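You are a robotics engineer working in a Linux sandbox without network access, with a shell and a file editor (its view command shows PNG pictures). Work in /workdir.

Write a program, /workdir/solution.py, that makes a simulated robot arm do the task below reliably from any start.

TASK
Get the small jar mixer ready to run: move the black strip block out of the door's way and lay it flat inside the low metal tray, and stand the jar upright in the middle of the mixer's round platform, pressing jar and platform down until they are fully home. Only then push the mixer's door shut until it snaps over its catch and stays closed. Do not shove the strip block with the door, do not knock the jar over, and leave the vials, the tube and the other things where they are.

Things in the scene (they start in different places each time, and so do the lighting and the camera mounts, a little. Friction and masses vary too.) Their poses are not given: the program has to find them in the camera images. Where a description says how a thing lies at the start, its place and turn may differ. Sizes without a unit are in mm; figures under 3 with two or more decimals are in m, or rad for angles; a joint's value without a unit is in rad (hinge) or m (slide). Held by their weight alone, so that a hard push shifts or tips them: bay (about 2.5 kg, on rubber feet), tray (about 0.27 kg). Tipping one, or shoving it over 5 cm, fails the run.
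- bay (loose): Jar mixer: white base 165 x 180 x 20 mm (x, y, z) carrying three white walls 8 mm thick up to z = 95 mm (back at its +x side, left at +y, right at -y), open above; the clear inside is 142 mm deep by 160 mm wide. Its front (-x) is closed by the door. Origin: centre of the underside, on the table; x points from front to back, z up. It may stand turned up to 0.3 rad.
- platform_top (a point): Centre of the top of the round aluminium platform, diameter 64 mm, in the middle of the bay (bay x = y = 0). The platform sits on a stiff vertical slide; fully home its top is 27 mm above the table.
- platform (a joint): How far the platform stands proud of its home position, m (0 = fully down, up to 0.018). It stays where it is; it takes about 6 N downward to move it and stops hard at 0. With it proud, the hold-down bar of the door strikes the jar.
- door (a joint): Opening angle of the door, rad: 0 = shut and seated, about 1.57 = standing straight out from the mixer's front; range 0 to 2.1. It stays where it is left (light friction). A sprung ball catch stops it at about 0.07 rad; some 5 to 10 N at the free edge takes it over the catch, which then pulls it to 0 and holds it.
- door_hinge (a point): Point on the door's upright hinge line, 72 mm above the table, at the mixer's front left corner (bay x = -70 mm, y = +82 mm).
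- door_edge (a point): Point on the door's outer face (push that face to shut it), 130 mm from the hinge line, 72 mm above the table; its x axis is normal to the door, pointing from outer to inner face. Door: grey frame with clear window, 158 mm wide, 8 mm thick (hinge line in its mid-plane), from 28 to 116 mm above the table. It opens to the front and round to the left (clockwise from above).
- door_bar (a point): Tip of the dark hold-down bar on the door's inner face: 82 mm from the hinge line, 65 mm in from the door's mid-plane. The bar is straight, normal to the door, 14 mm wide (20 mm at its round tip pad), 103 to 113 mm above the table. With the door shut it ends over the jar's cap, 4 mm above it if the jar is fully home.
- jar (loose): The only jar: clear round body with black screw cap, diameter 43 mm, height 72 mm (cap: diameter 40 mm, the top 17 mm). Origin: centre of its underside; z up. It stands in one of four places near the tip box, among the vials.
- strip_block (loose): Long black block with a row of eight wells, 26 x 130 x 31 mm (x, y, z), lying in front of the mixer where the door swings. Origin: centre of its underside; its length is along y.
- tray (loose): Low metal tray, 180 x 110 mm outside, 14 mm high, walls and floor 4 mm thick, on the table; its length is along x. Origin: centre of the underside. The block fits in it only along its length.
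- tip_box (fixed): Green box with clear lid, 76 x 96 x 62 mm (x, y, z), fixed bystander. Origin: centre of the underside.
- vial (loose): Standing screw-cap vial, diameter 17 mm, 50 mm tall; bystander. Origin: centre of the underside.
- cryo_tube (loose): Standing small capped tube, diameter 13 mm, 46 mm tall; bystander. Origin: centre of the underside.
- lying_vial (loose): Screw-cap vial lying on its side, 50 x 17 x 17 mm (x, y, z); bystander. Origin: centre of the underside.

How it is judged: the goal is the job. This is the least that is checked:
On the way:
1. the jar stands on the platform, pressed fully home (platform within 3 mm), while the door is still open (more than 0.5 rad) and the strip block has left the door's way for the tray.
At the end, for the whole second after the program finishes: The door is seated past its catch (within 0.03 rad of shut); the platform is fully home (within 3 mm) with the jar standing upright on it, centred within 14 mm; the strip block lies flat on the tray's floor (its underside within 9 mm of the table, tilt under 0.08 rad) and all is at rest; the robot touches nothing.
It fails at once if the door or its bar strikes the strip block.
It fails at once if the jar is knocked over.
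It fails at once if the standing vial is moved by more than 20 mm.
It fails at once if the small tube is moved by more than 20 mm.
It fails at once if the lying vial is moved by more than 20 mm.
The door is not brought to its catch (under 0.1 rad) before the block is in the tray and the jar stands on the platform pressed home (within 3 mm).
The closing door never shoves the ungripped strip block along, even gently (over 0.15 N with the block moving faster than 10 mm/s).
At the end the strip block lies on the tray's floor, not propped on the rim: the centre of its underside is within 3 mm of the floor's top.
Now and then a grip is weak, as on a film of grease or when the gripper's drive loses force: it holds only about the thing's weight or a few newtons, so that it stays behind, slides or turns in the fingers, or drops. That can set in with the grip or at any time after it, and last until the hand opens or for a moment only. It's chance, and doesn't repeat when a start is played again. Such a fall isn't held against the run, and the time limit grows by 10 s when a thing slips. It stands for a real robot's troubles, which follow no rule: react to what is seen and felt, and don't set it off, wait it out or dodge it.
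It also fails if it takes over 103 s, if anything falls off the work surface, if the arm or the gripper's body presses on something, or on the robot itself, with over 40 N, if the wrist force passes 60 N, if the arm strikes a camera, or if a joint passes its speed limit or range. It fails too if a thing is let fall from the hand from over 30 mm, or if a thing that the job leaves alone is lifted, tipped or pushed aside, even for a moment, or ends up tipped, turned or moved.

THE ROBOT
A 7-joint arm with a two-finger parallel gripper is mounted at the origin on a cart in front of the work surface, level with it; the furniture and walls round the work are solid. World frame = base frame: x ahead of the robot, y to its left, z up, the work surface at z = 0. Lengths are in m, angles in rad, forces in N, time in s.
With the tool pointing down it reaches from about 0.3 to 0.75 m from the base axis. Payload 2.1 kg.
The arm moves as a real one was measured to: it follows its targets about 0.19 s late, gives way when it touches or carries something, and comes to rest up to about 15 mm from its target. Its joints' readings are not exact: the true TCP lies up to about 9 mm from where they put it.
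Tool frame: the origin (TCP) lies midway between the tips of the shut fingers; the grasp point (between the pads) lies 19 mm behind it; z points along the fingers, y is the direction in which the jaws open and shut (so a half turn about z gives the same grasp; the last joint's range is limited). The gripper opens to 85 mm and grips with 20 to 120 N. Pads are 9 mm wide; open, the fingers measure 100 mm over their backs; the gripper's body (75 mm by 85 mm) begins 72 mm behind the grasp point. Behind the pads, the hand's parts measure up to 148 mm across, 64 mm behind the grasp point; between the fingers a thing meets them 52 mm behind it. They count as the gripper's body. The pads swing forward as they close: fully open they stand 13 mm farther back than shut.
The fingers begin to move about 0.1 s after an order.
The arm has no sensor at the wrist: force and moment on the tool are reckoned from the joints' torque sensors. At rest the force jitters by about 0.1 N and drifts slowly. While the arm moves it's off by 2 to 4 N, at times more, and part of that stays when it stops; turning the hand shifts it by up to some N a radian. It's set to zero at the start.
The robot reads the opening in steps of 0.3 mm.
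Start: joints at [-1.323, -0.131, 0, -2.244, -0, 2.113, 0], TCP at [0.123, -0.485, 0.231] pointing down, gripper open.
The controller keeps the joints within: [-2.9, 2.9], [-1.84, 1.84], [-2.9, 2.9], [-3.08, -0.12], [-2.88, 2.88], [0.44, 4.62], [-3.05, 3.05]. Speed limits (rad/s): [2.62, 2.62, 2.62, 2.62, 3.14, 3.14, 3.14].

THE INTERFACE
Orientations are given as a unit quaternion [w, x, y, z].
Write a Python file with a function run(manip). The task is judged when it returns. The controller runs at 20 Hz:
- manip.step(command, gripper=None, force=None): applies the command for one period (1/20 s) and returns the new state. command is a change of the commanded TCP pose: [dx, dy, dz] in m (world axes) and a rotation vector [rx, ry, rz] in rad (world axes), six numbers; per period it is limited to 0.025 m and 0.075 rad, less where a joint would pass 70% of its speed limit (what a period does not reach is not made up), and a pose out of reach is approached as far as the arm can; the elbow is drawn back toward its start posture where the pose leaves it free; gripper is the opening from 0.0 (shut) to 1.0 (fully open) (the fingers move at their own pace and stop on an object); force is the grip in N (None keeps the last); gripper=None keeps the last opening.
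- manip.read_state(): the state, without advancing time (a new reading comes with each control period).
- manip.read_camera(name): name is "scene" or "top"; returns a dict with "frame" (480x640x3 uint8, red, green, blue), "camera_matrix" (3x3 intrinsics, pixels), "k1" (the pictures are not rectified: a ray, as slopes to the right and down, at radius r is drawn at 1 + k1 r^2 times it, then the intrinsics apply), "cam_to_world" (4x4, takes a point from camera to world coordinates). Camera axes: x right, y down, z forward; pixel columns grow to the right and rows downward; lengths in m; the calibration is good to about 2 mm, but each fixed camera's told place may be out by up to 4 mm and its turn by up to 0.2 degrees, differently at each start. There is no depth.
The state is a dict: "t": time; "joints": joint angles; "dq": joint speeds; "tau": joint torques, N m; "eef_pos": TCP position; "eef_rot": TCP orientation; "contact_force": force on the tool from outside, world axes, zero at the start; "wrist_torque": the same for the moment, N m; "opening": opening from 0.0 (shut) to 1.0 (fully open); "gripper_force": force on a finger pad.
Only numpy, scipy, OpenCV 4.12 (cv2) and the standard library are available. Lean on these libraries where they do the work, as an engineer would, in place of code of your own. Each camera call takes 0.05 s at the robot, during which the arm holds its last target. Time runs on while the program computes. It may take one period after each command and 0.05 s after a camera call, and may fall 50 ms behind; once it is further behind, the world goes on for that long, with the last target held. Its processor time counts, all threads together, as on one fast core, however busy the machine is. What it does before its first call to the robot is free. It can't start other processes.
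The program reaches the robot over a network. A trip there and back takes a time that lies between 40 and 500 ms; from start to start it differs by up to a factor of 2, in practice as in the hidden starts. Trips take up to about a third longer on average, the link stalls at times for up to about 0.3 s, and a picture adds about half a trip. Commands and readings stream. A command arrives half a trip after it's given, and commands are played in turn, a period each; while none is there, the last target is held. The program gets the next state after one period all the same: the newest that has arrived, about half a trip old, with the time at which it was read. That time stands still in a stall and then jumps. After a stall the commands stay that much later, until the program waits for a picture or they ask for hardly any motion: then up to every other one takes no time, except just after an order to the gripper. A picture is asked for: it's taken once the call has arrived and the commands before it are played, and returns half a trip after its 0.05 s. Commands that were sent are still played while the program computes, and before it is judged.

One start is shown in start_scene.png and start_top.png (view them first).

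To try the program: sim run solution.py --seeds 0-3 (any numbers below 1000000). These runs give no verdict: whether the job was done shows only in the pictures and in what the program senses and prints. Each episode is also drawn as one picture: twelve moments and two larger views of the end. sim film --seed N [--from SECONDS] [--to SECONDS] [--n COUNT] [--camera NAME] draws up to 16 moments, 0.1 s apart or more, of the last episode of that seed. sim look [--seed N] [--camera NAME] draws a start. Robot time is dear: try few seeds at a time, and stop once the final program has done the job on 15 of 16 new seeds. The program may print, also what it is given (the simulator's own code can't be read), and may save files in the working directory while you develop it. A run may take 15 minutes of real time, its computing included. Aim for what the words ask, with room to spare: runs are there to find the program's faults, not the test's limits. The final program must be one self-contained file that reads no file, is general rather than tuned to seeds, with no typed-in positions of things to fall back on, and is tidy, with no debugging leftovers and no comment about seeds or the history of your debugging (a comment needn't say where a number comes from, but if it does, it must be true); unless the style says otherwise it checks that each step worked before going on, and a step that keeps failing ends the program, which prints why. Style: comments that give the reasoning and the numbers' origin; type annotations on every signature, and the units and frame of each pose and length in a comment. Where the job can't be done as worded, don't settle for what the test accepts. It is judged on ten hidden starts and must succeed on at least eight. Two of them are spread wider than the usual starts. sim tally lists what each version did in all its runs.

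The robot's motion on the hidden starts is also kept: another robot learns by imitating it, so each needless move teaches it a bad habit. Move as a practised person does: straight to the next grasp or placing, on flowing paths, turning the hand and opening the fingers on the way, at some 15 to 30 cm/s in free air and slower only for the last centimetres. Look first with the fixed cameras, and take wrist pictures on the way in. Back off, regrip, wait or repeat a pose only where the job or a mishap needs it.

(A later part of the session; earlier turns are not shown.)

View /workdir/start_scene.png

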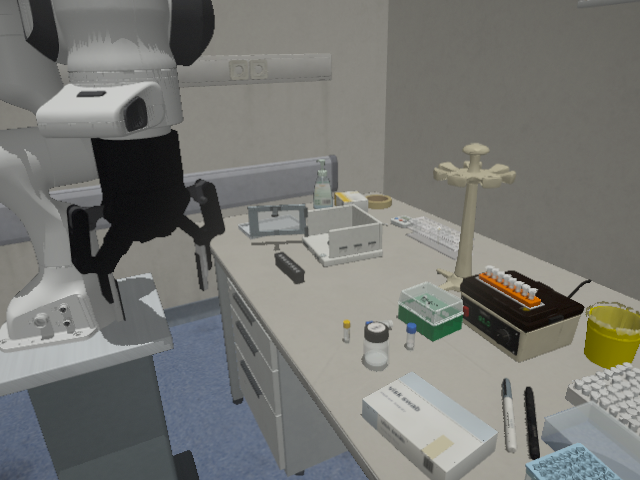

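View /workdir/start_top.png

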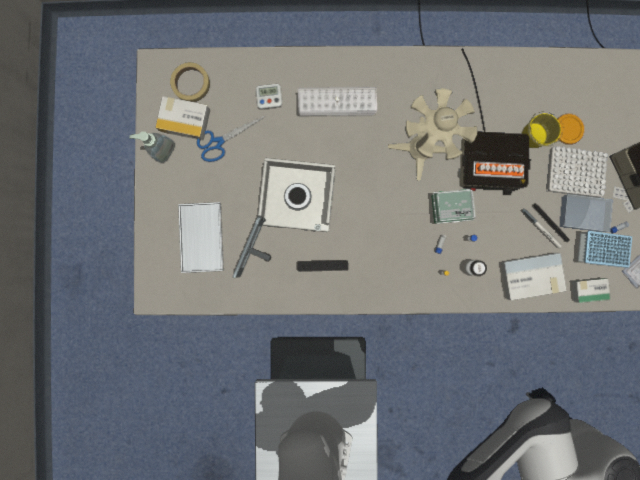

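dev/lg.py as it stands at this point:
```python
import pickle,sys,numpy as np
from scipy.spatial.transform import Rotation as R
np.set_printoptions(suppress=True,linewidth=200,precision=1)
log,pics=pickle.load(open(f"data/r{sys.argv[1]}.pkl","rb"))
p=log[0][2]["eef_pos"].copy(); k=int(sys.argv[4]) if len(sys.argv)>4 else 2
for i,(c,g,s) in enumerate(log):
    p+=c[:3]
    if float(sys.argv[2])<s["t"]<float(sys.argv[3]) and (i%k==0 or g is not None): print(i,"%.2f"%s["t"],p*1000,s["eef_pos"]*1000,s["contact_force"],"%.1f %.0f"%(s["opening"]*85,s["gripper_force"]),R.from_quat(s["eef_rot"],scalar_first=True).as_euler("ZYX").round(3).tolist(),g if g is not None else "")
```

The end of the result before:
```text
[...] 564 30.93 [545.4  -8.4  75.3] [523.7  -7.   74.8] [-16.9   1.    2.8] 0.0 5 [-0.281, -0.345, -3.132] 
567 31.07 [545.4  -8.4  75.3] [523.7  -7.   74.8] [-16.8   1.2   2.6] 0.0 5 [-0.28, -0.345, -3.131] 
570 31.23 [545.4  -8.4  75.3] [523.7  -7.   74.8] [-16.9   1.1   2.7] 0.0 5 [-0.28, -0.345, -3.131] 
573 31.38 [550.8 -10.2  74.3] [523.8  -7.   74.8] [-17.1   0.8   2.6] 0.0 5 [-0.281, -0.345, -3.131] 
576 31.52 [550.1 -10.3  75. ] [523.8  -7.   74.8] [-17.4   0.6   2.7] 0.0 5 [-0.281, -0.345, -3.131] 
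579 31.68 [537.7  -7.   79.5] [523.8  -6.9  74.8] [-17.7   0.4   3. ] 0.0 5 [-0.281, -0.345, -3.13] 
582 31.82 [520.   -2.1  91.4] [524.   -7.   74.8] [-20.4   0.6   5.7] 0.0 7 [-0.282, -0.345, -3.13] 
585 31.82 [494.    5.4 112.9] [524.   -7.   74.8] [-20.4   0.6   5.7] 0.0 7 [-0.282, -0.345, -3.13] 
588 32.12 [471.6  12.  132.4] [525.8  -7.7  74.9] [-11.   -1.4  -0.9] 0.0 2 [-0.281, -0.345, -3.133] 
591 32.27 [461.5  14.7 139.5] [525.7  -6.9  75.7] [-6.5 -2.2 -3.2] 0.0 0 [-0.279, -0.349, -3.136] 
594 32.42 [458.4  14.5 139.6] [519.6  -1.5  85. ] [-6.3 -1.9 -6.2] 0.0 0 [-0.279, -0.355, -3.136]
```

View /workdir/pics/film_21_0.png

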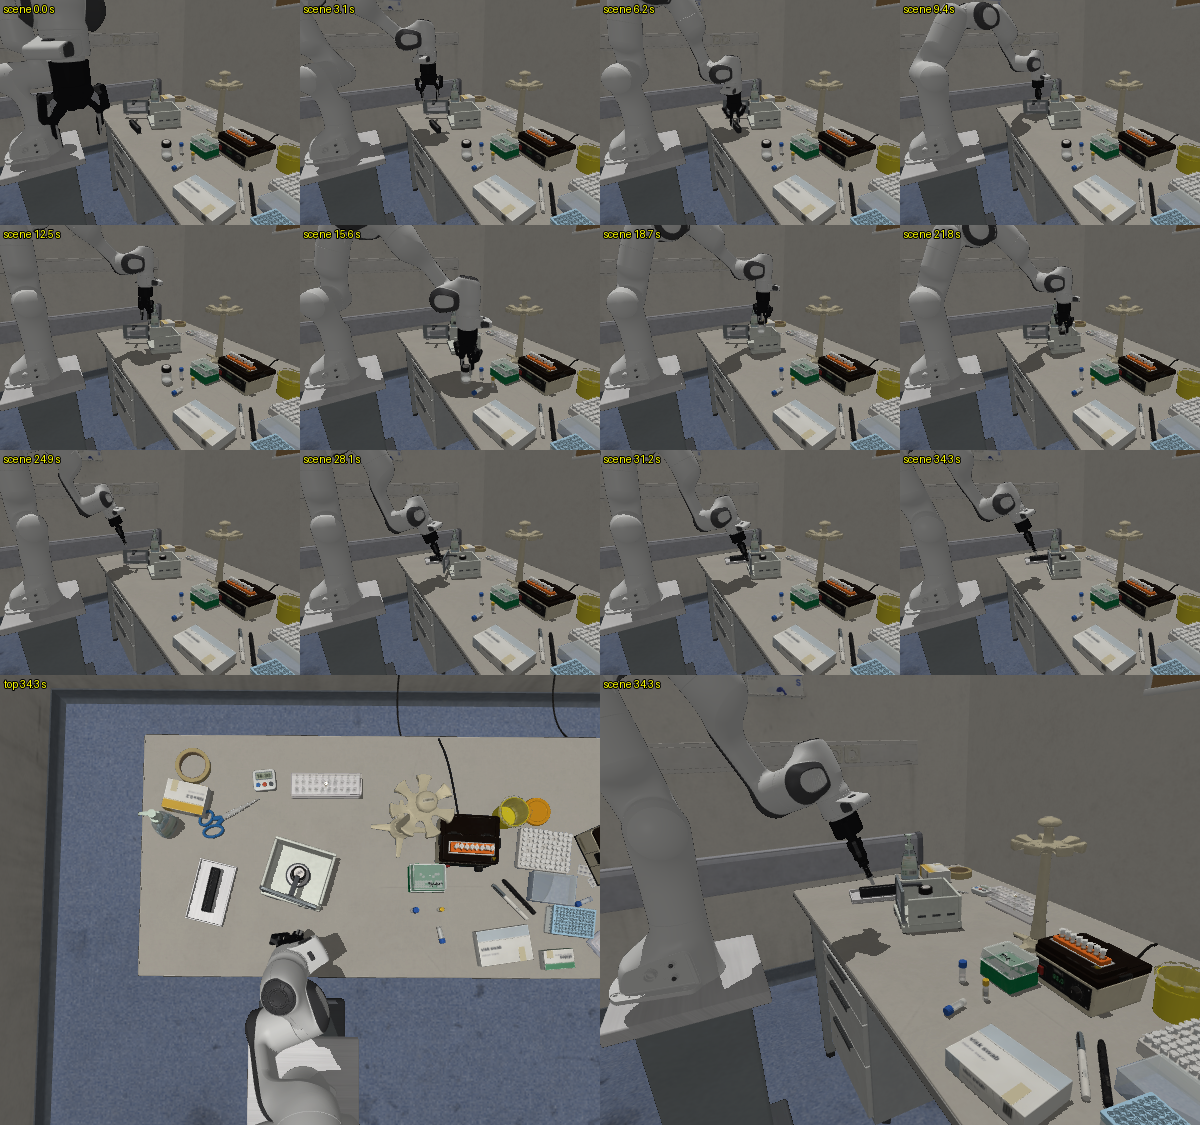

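```bash
cd /workdir; cat > dev/idn.py <<'E'
import pickle,sys,numpy as np,cv2
from scipy.spatial.transform import Rotation as R
from scipy.optimize import least_squares
np.set_printoptions(suppress=True,linewidth=200,precision=4)
DH=[(0,.333,0),(0,0,-1),(0,.316,1),(.0825,0,1),(-.0825,.384,-1),(0,0,1),(.088,0,1)]
def fk(q,L=0.107):
    T=np.eye(4);Z=[];O=[]
    for (a,d,al),t in zip(DH,q):
        ca,sa=np.cos(al*np.pi/2),np.sin(al*np.pi/2);c,s=np.cos(t),np.sin(t)
        T=T@np.array([[c,-s,0,a],[s*ca,c*ca,-sa,-sa*d],[s*sa,c*sa,ca,ca*d],[0,0,0,1]]);Z.append(T[:3,2]);O.append(T[:3,3])
    p=T[:3,3]+L*T[:3,2];Z=np.array(Z)
    return p,T[:3,:3],np.vstack([np.cross(Z,p-np.array(O)).T,Z.T])
log,_=pickle.load(open("data/dyn.pkl","rb"))
s=log[0][2];p,Rm,_=fk(s["joints"],0);v=Rm.T@(s["eef_pos"]-p);print(v,(R.from_matrix(Rm).inv()*R.from_quat(s["eef_rot"],scalar_first=True)).as_rotvec());L=v[2]
print(fk([-1.323, -0.131, 0, -2.244, -0, 2.113, 0],L)[0])
Q=np.array([l[2]["joints"] for l in log]);C=[]
for (p,y,s) in log:
    q=s["joints"].copy();Rt=R.from_euler("ZYX",[y,0,np.pi])
    for _ in range(4):
        a,b,J=fk(q,L);e=np.r_[p-a,(Rt*R.from_matrix(b).inv()).as_rotvec()];k=[0,1,3,4,5,6];q[k]+=np.linalg.solve(J[:,k],e)
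    C.append(q)
C=np.array(C);print(Q.min(0),Q.max(0))
im=np.full((1400,1900,3),255,np.uint8)
for j in range(7):
    e=np.roll(C[:,j],6)-Q[:,j];v=np.gradient(np.roll(C[:,j],6))*20
    cv2.line(im,(0,j*200+100),(1900,j*200+100),(200,200,200))
    for y,c in ((e*3000,(0,0,255)),(v*150,(255,0,0))):
        cv2.polylines(im,[np.int32(np.c_[np.arange(len(y))*2.5,j*200+100-y])],False,c)
cv2.imwrite("m.png",im)
log,pics=pickle.load(open("data/r0.pkl","rb"))
ims=[]
for n,i,d in pics:
    if n=="scene":
        P=log[i][2]["eef_pos"];T=d["cam_to_world"];p=(P-T[:3,3])@T[:3,:3];u,v=(p[:2]/p[2]*438.5+[317,236]).astype(int)
        ims.append(cv2.resize(d["frame"][v-55:v+35,u-40:u+40,::-1],None,fx=7,fy=7,interpolation=cv2.INTER_CUBIC))
cv2.imwrite("m1.png",np.hstack(ims))
E
python3 dev/idn.py
```

View /workdir/m.png

View /workdir/m1.png

```text
[ 0.     -0.      0.2984] [ 0.  0. -0.]
[ 0.1226 -0.4847  0.2312]
[-1.323  -0.458  -0.5497 -2.7659 -0.1618  2.1123 -0.6911] [ 0.582   0.3384  0.4935 -1.9451  0.173   2.828   1.1631]
```

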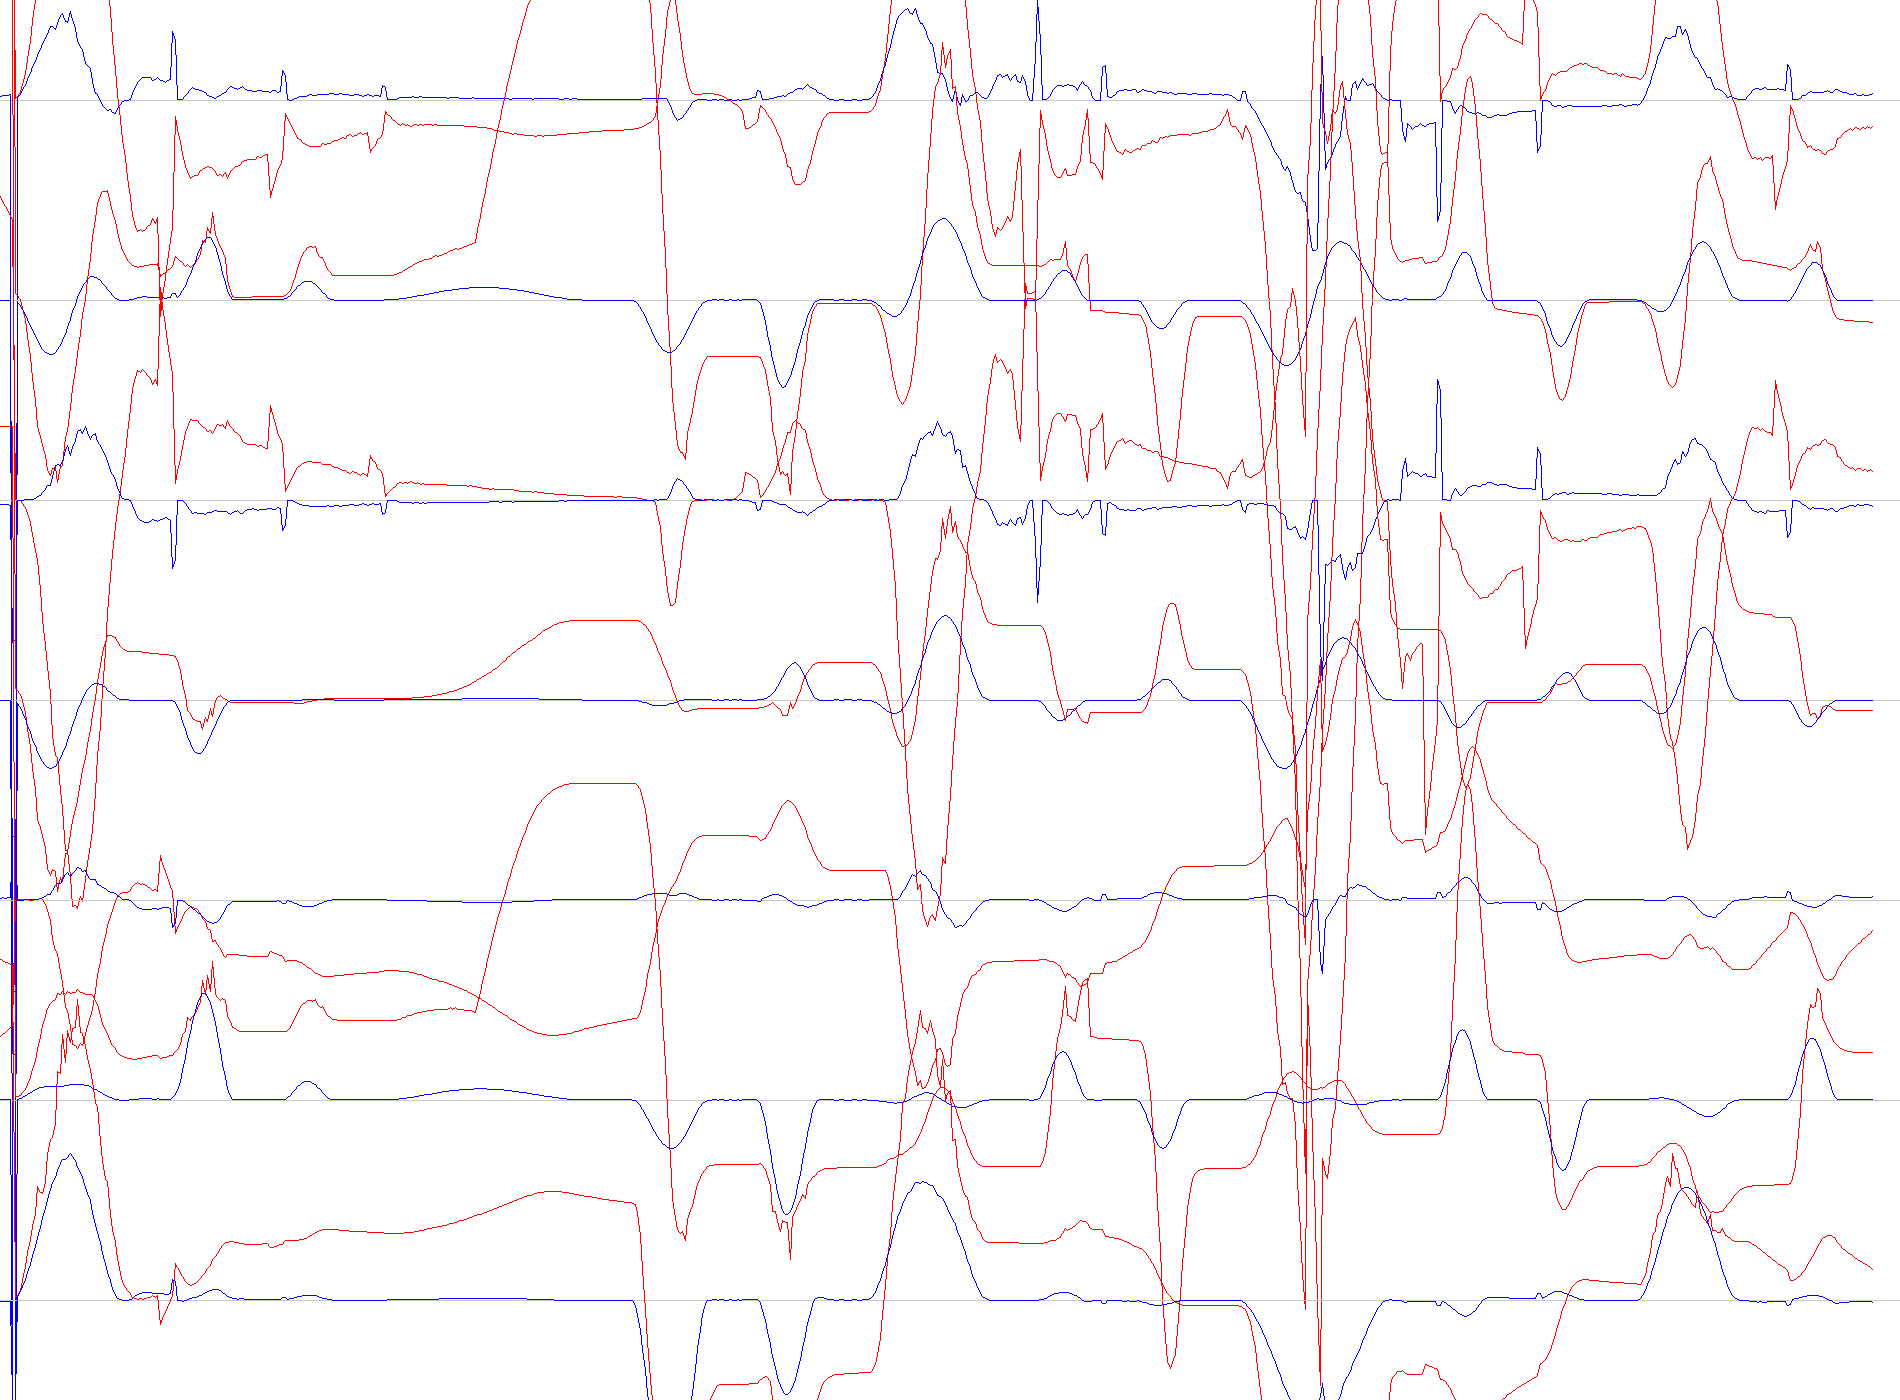

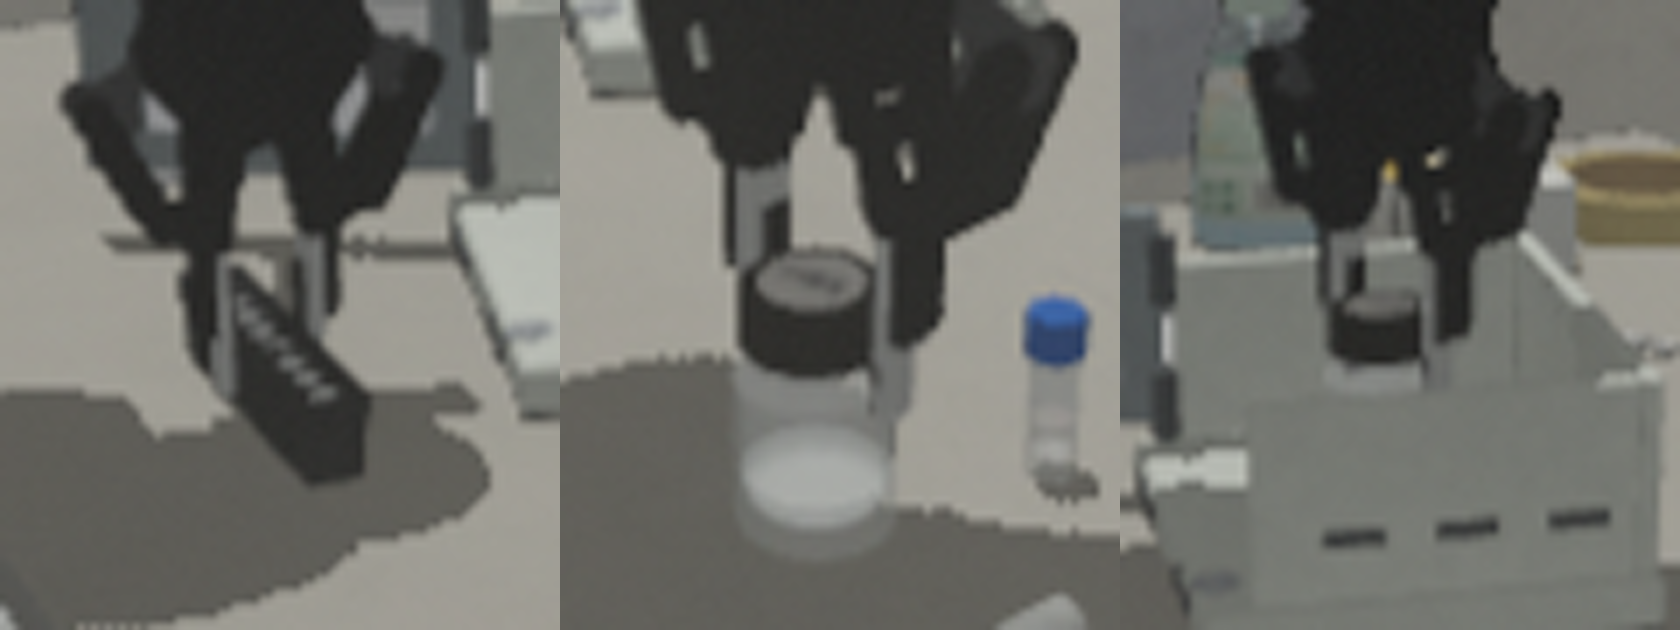

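```bash
cd /workdir; python3 dev/lg.py 1 25.5 31 1
```

```text
462 25.54 [447.4 113.3  71. ] [428.4 154.2  74.3] [-0.2  9.3  0.5] -0.0 0 [0.256, -0.35, -3.138] 
463 25.59 [451.6 106.7  70.6] [430.7 146.9  74. ] [ 0.4 10.1  2.5] -0.0 0 [0.255, -0.35, -3.136] 
464 25.64 [456.3 100.4  70.4] [433.2 139.8  73.9] [0.3 9.3 0.7] -0.0 0 [0.254, -0.35, -3.133] 
465 25.70 [461.3  94.4  70.1] [436.2 131.8  73.8] [ 3.7 12.1  1.8] -0.0 0 [0.253, -0.351, -3.129] 
466 25.74 [466.7  88.7  69.8] [438.1 126.1  73.6] [1.6 9.  2.7] -0.0 0 [0.253, -0.351, -3.126] 
467 25.80 [472.6  83.4  69.6] [440.2 118.3  73. ] [0.2 9.9 2. ] -0.0 0 [0.253, -0.351, -3.122] 
468 25.84 [478.9  78.6  69.4] [441.8 112.9  72.6] [ 0.6 10.4  0.7] -0.0 0 [0.253, -0.351, -3.118] 
469 25.89 [485.7  74.2  69.3] [444.3 106.8  72.2] [-2.3  9.9  0.8] -0.0 0 [0.253, -0.352, -3.115] 
470 25.94 [492.8  70.2  69.2] [447.5 101.   72.1] [1.1 9.2 1.1] -0.0 0 [0.253, -0.355, -3.113] 
471 26.00 [500.1  66.7  69.1] [452.4  94.4  72.2] [1.  7.5 1.9] -0.0 0 [0.255, -0.36, -3.113] 
472 26.03 [507.5  63.6  69. ] [455.6  90.7  72.3] [0.2 6.5 0.5] -0.0 0 [0.256, -0.364, -3.115] 
473 26.09 [515.1  60.8  68.8] [461.6  84.3  72.2] [-1.2  6.8  0.4] -0.0 0 [0.259, -0.368, -3.12] 
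474 26.15 [522.8  58.4  68.6] [468.1  78.6  72. ] [-4.   8.6  1.2] -0.0 0 [0.263, -0.37, -3.125] 
475 26.19 [530.4  56.5  68.4] [473.3  75.2  72. ] [-1.6  9.4  0.3] -0.0 0 [0.266, -0.37, -3.129] 
476 26.24 [537.9  54.9  68.3] [479.8  71.6  72. ] [-0.5  9.2  0.8] -0.0 0 [0.27, -0.371, -3.133] 
477 26.28 [544.9  53.6  68.2] [485.4  68.7  72. ] [-0.8  7.3  1.4] -0.0 0 [0.272, -0.37, -3.137] 
478 26.34 [551.2  52.7  68. ] [493.6  64.6  72. ] [-0.1  9.2 -0.1] -0.0 0 [0.275, -0.368, -3.141] 
479 26.40 [556.6  52.   67.9] [502.2  60.7  72. ] [-1.8  7.7  0.2] 0.0 0 [0.276, -0.366, 3.138] 
480 26.44 [556.6  51.9  67.7] [508.4  58.1  72.1] [-1.8  7.7  1.4] 0.0 0 [0.276, -0.364, 3.137] 
481 26.49 [556.6  51.9  67.7] [516.   55.3  72.2] [-1.7  7.9 -0.3] 0.0 0 [0.275, -0.362, 3.136] 
482 26.54 [556.6  51.9  67.7] [523.5  53.   72.3] [0.1 6.  0.5] 0.0 0 [0.273, -0.361, 3.135] 
483 26.59 [556.6  51.9  67.7] [530.9  51.2  72.3] [-1.3  8.5  1.5] 0.0 0 [0.271, -0.36, 3.135] 
484 26.64 [560.9  51.8  67.7] [538.   49.8  72.2] [-0.5  8.   3.2] 0.0 0 [0.269, -0.359, 3.135] 
485 26.68 [564.3  51.8  67.7] [543.  49.  72.] [1.2 8.2 3. ] -0.0 0 [0.267, -0.359, 3.135] 
486 26.73 [566.8  52.   67.7] [547.7  48.6  71.6] [0.5 7.1 2.5] -0.0 0 [0.267, -0.359, 3.134] 
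487 26.79 [568.7  52.2  67.7] [551.2  48.4  70.7] [0.2 7.7 2.8] -0.0 0 [0.268, -0.359, 3.132] 
488 26.80 [570.3  52.5  67.7] [551.5  48.4  70.5] [0.3 7.  3. ] -0.0 0 [0.268, -0.359, 3.132] 
489 26.80 [571.8  52.8  67.7] [551.5  48.4  70.5] [0.3 7.  3. ] -0.0 0 [0.268, -0.359, 3.132] 
490 26.94 [573.3  53.1  67.7] [555.1  49.1  68.4] [-1.1  7.4  0.4] 0.0 0 [0.278, -0.356, 3.128] 
491 27.00 [574.8  53.4  67.7] [557.2  49.2  68.2] [-1.1  8.4  0.1] 0.0 0 [0.282, -0.356, 3.127] 
492 27.05 [576.2  53.7  67.7] [559.2  49.1  68.3] [-0.6  8.5  1.6] 0.0 0 [0.284, -0.356, 3.127] 
493 27.09 [577.7  54.   67.7] [560.7  49.   68.3] [0.4 8.4 1.2] -0.0 0 [0.284, -0.356, 3.127] 
494 27.14 [579.2  54.3  67.7] [562.1  49.1  68.3] [-0.1  6.9  0.8] -0.0 0 [0.285, -0.356, 3.127] 
495 27.20 [580.7  54.6  67.7] [563.7  49.3  68.4] [-0.2  6.8  0.6] 0.0 0 [0.286, -0.356, 3.127] 
496 27.24 [582.1  54.9  67.7] [564.8  49.3  68.4] [-0.3  7.4  0.4] 0.0 0 [0.286, -0.356, 3.126] 
497 27.28 [583.6  55.2  67.7] [565.9  49.4  68.3] [-0.5  7.2 -0.1] 0.0 0 [0.287, -0.356, 3.126] 
498 27.35 [585.1  55.5  67.7] [567.7  49.5  68.3] [-0.7  7.9  1. ] 0.0 0 [0.287, -0.356, 3.125] 
499 27.39 [586.5  55.8  67.7] [568.9  49.6  68.4] [-1.   8.6 -0.2] 0.0 0 [0.287, -0.356, 3.125] 
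500 27.45 [588.   56.1  67.7] [570.6  49.9  68.4] [-0.8  8.1 -0.1] 0.0 0 [0.287, -0.356, 3.125] 
501 27.50 [589.5  56.4  67.7] [572.1  50.1  68.4] [-1.3  7.4 -0.3] 0.0 0 [0.287, -0.356, 3.125] 
502 27.54 [591.   56.7  67.7] [573.3  50.2  68.4] [-1.   7.9  0.6] 0.0 0 [0.287, -0.356, 3.125] 
503 27.59 [592.4  57.   67.7] [574.7  50.5  68.4] [-1.5  7.6  1. ] 0.0 0 [0.287, -0.356, 3.125] 
504 27.65 [593.9  57.3  67.7] [576.5  50.8  68.4] [-1.3  8.   1.1] 0.0 0 [0.287, -0.356, 3.125] 
505 27.69 [595.4  57.6  67.7] [577.7  51.1  68.3] [-0.7  7.7  1.9] 0.0 0 [0.287, -0.356, 3.125] 
506 27.75 [596.8  57.9  67.7] [579.1  51.3  68.2] [-5.8  6.9  6.7] 0.0 3 [0.287, -0.356, 3.125] 
507 27.79 [598.3  58.2  67.7] [579.3  51.2  68.1] [-7.1  8.   9. ] -0.0 3 [0.286, -0.354, 3.126] 
508 27.84 [599.8  58.5  67.7] [579.4  51.2  68. ] [-8.4  7.4  9.8] -0.0 4 [0.286, -0.352, 3.128] 
509 27.89 [601.2  58.8  67.7] [579.6  51.3  68. ] [-9.3  7.5 10.3] -0.0 5 [0.285, -0.351, 3.129] 
510 27.93 [602.7  59.1  67.7] [579.7  51.3  68. ] [-10.4   7.5  10.8] -0.0 5 [0.285, -0.349, 3.13] 
511 28.00 [604.2  59.4  67.7] [579.8  51.3  68.1] [-11.1   7.1  11.6] -0.0 6 [0.285, -0.347, 3.132] 
512 28.03 [605.7  59.7  67.7] [579.8  51.3  68.1] [-11.4   6.8  12. ] -0.0 6 [0.284, -0.346, 3.133] 
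513 28.10 [607.1  60.   67.7] [579.9  51.3  68.1] [-12.1   6.4  12.4] -0.0 7 [0.284, -0.343, 3.135] 
514 28.14 [607.1  60.   67.7] [580.   51.3  68.1] [-12.7   6.1  12.6] -0.0 7 [0.284, -0.342, 3.136] 
515 28.19 [607.1  60.   67.7] [580.   51.3  68.1] [-13.2   6.2  12.8] -0.0 7 [0.283, -0.34, 3.137] 
516 28.24 [607.1  60.   67.7] [580.1  51.4  68.1] [-13.    6.   12.3] -0.0 7 [0.283, -0.338, 3.138] 
517 28.29 [607.1  60.   67.7] [580.3  51.4  68.2] [-12.5   5.5  11.5] -0.0 7 [0.283, -0.337, 3.139] 
518 28.35 [608.6  60.2  67.7] [580.5  51.5  68.3] [-11.7   5.1  10. ] -0.0 7 [0.283, -0.335, 3.14] 
519 28.35 [608.6  60.2  67.7] [580.5  51.5  68.3] [-11.7   5.1  10. ] -0.0 7 [0.283, -0.335, 3.14] 
520 28.45 [608.6  60.2  67.7] [581.   51.6  68.4] [-10.6   4.6   8. ] -0.0 6 [0.282, -0.332, -3.141] 
521 28.48 [608.6  60.2  67.7] [581.3  51.6  68.4] [-9.6  4.8  7.6] -0.0 6 [0.282, -0.332, -3.141] 
522 28.54 [608.6  60.2  67.7] [582.3  51.9  68.4] [-8.4  4.8  5.8] -0.0 5 [0.283, -0.332, 3.142] 
523 28.59 [610.   60.5  67.7] [583.6  52.2  68.4] [-5.5  5.9  4.3] -0.0 3 [0.283, -0.333, 3.141] 
524 28.64 [611.4  60.8  67.7] [585.6  52.6  68.5] [-3.7  6.5  2. ] 0.0 2 [0.283, -0.334, 3.141] 
525 28.69 [612.7  61.1  67.7] [588.4  53.3  68.5] [-6.   5.2  3.7] 0.0 5 [0.284, -0.336, 3.14] 
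526 28.74 [613.9  61.3  67.7] [589.1  53.2  68.1] [-15.3   6.7  13.1] -0.0 8 [0.284, -0.334, 3.14] 
527 28.79 [614.8  61.5  67.7] [589.   53.2  68.3] [-12.1   5.8   9.1] 0.0 6 [0.284, -0.334, 3.14] 
528 28.84 [615.5  61.6  67.7] [589.   53.3  68.2] [-13.1   5.3  10.7] 0.0 7 [0.284, -0.333, 3.141] 
529 28.90 [615.9  61.7  67.7] [589.1  53.3  68.2] [-13.6   5.9  10.8] 0.0 7 [0.284, -0.333, 3.14] 
530 28.95 [616.2  61.8  67.7] [589.1  53.3  68.2] [-14.1   5.8  11. ] 0.0 8 [0.284, -0.332, 3.14] 
531 28.99 [616.2  61.8  67.7] [589.1  53.3  68.2] [-14.4   5.6  11.4] 0.0 8 [0.284, -0.332, 3.14] 
532 29.04 [616.2  61.8  67.7] [589.2  53.3  68.2] [-14.8   5.7  11.8] 0.0 8 [0.284, -0.331, 3.14] 
533 29.09 [616.2  61.8  67.7] [589.2  53.3  68.2] [-15.1   5.8  11.9] 0.0 8 [0.284, -0.33, 3.14] 
534 29.14 [616.3  61.8  67.7] [589.2  53.3  68.2] [-15.2   6.   11.9] 0.0 8 [0.284, -0.329, 3.141] 
535 29.18 [616.3  61.8  67.7] [589.2  53.3  68.2] [-15.5   6.   12.1] 0.0 9 [0.284, -0.328, 3.141] 
536 29.25 [616.3  61.8  67.7] [589.2  53.3  68.2] [-15.8   5.8  12.1] 0.0 9 [0.284, -0.326, -3.141] 
537 29.29 [616.3  61.8  67.7] [589.2  53.3  68.2] [-16.    5.9  12.3] 0.0 9 [0.284, -0.326, -3.141] 
538 29.34 [616.1  61.8  67.8] [589.2  53.3  68.2] [-16.3   5.7  12.2] 0.0 9 [0.284, -0.325, -3.141] 
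539 29.39 [619.4  62.3  68.1] [589.2  53.3  68.2] [-16.1   5.8  12.4] 0.0 9 [0.284, -0.325, -3.141] 
540 29.43 [621.7  62.5  68.6] [589.2  53.3  68.2] [-16.3   5.6  12.5] 0.0 9 [0.284, -0.325, -3.141] 
541 29.49 [622.7  62.5  69.1] [589.2  53.3  68.2] [-16.2   5.7  12.5] 0.0 9 [0.284, -0.324, -3.141] 
542 29.52 [622.4  62.2  69.8] [589.2  53.3  68.2] [-16.3   5.8  12.7] 0.0 9 [0.284, -0.324, -3.141] 
543 29.59 [620.8  61.5  70.7] [589.2  53.3  68.2] [-16.1   5.7  12.7] 0.0 9 [0.284, -0.324, -3.141] 
544 29.64 [617.8  60.6  71.7] [589.2  53.3  68.2] [-16.4   5.7  12.7] 0.0 9 [0.284, -0.323, -3.141] 
545 29.69 [613.7  59.4  72.7] [589.3  53.4  68.3] [-17.5   5.5  12.9] 0.0 9 [0.283, -0.323, -3.141] 
546 29.74 [609.1  58.   73.9] [589.4  53.4  68.3] [-19.    5.   13.5] 0.0 10 [0.282, -0.323, -3.14] 
547 29.80 [604.1  56.6  75.4] [589.7  53.4  68.5] [-13.9   5.1   6.8] 0.0 8 [0.281, -0.324, -3.139] 
548 29.84 [599.6  55.1  77.6] [590.   53.4  68.5] [-13.3   5.3   6.5] 0.0 7 [0.28, -0.324, -3.139] 
549 29.90 [594.1  53.3  81.1] [590.1  53.4  68.4] [-13.7   5.5   7.6] 0.0 8 [0.278, -0.324, -3.138] 
550 29.94 [587.4  51.1  85.7] [590.1  53.4  68.3] [-14.1   5.6   8.9] 0.0 8 [0.277, -0.324, -3.137] 
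551 29.99 [579.7  48.8  91.6] [590.1  53.4  68.3] [-14.    6.    9.3] 0.0 7 [0.276, -0.324, -3.135] 
552 30.04 [571.2  46.3  98.5] [589.9  53.4  68.3] [-11.    6.2   7.2] 0.0 6 [0.275, -0.324, -3.134] 
553 30.09 [562.3  43.6 106.3] [589.8  53.3  68.4] [-8.2  7.1  4.6] 0.0 4 [0.274, -0.325, -3.133] 
554 30.15 [553.4  41.  114.2] [589.7  53.3  68.4] [-5.7  8.3  2.4] 0.0 3 [0.273, -0.328, -3.133] 
555 30.19 [544.8  38.6 121.6] [589.5  53.2  68.5] [-1.9  9.4 -0.8] 0.0 1 [0.273, -0.331, -3.134] 
556 30.24 [537.1  36.4 128.1] [589.4  52.9  69.1] [ 0.5 10.9 -1.3] 0.0 0 [0.273, -0.337, -3.137] 
557 30.29 [530.7  34.6 133. ] [589.1  52.   70.8] [ 0.4  9.7 -0.6] 0.0 0 [0.272, -0.344, -3.14] 
558 30.34 [525.8  33.2 136.2] [587.4  50.7  73.7] [ 0.4 10.   0.1] 0.0 0 [0.271, -0.35, 3.141] 
559 30.40 [522.3  32.4 137.9] [583.2  48.5  78.6] [ 2.3 11.3 -0.1] 0.0 0 [0.268, -0.355, 3.14] 
560 30.44 [519.9  32.  138.5] [579.4  46.6  83.5] [ 3.3 10.8 -0.3] 0.0 0 [0.269, -0.359, 3.138] 
561 30.48 [518.3  31.8 138.3] [575.   44.5  89.5] [ 1.4 11.5  0.7] 0.0 0 [0.27, -0.364, 3.136] 
562 30.54 [517.1  31.8 137.7] [568.3  41.3  99.2] [0.2 8.3 0.9] 0.0 0 [0.27, -0.373, 3.131]
```

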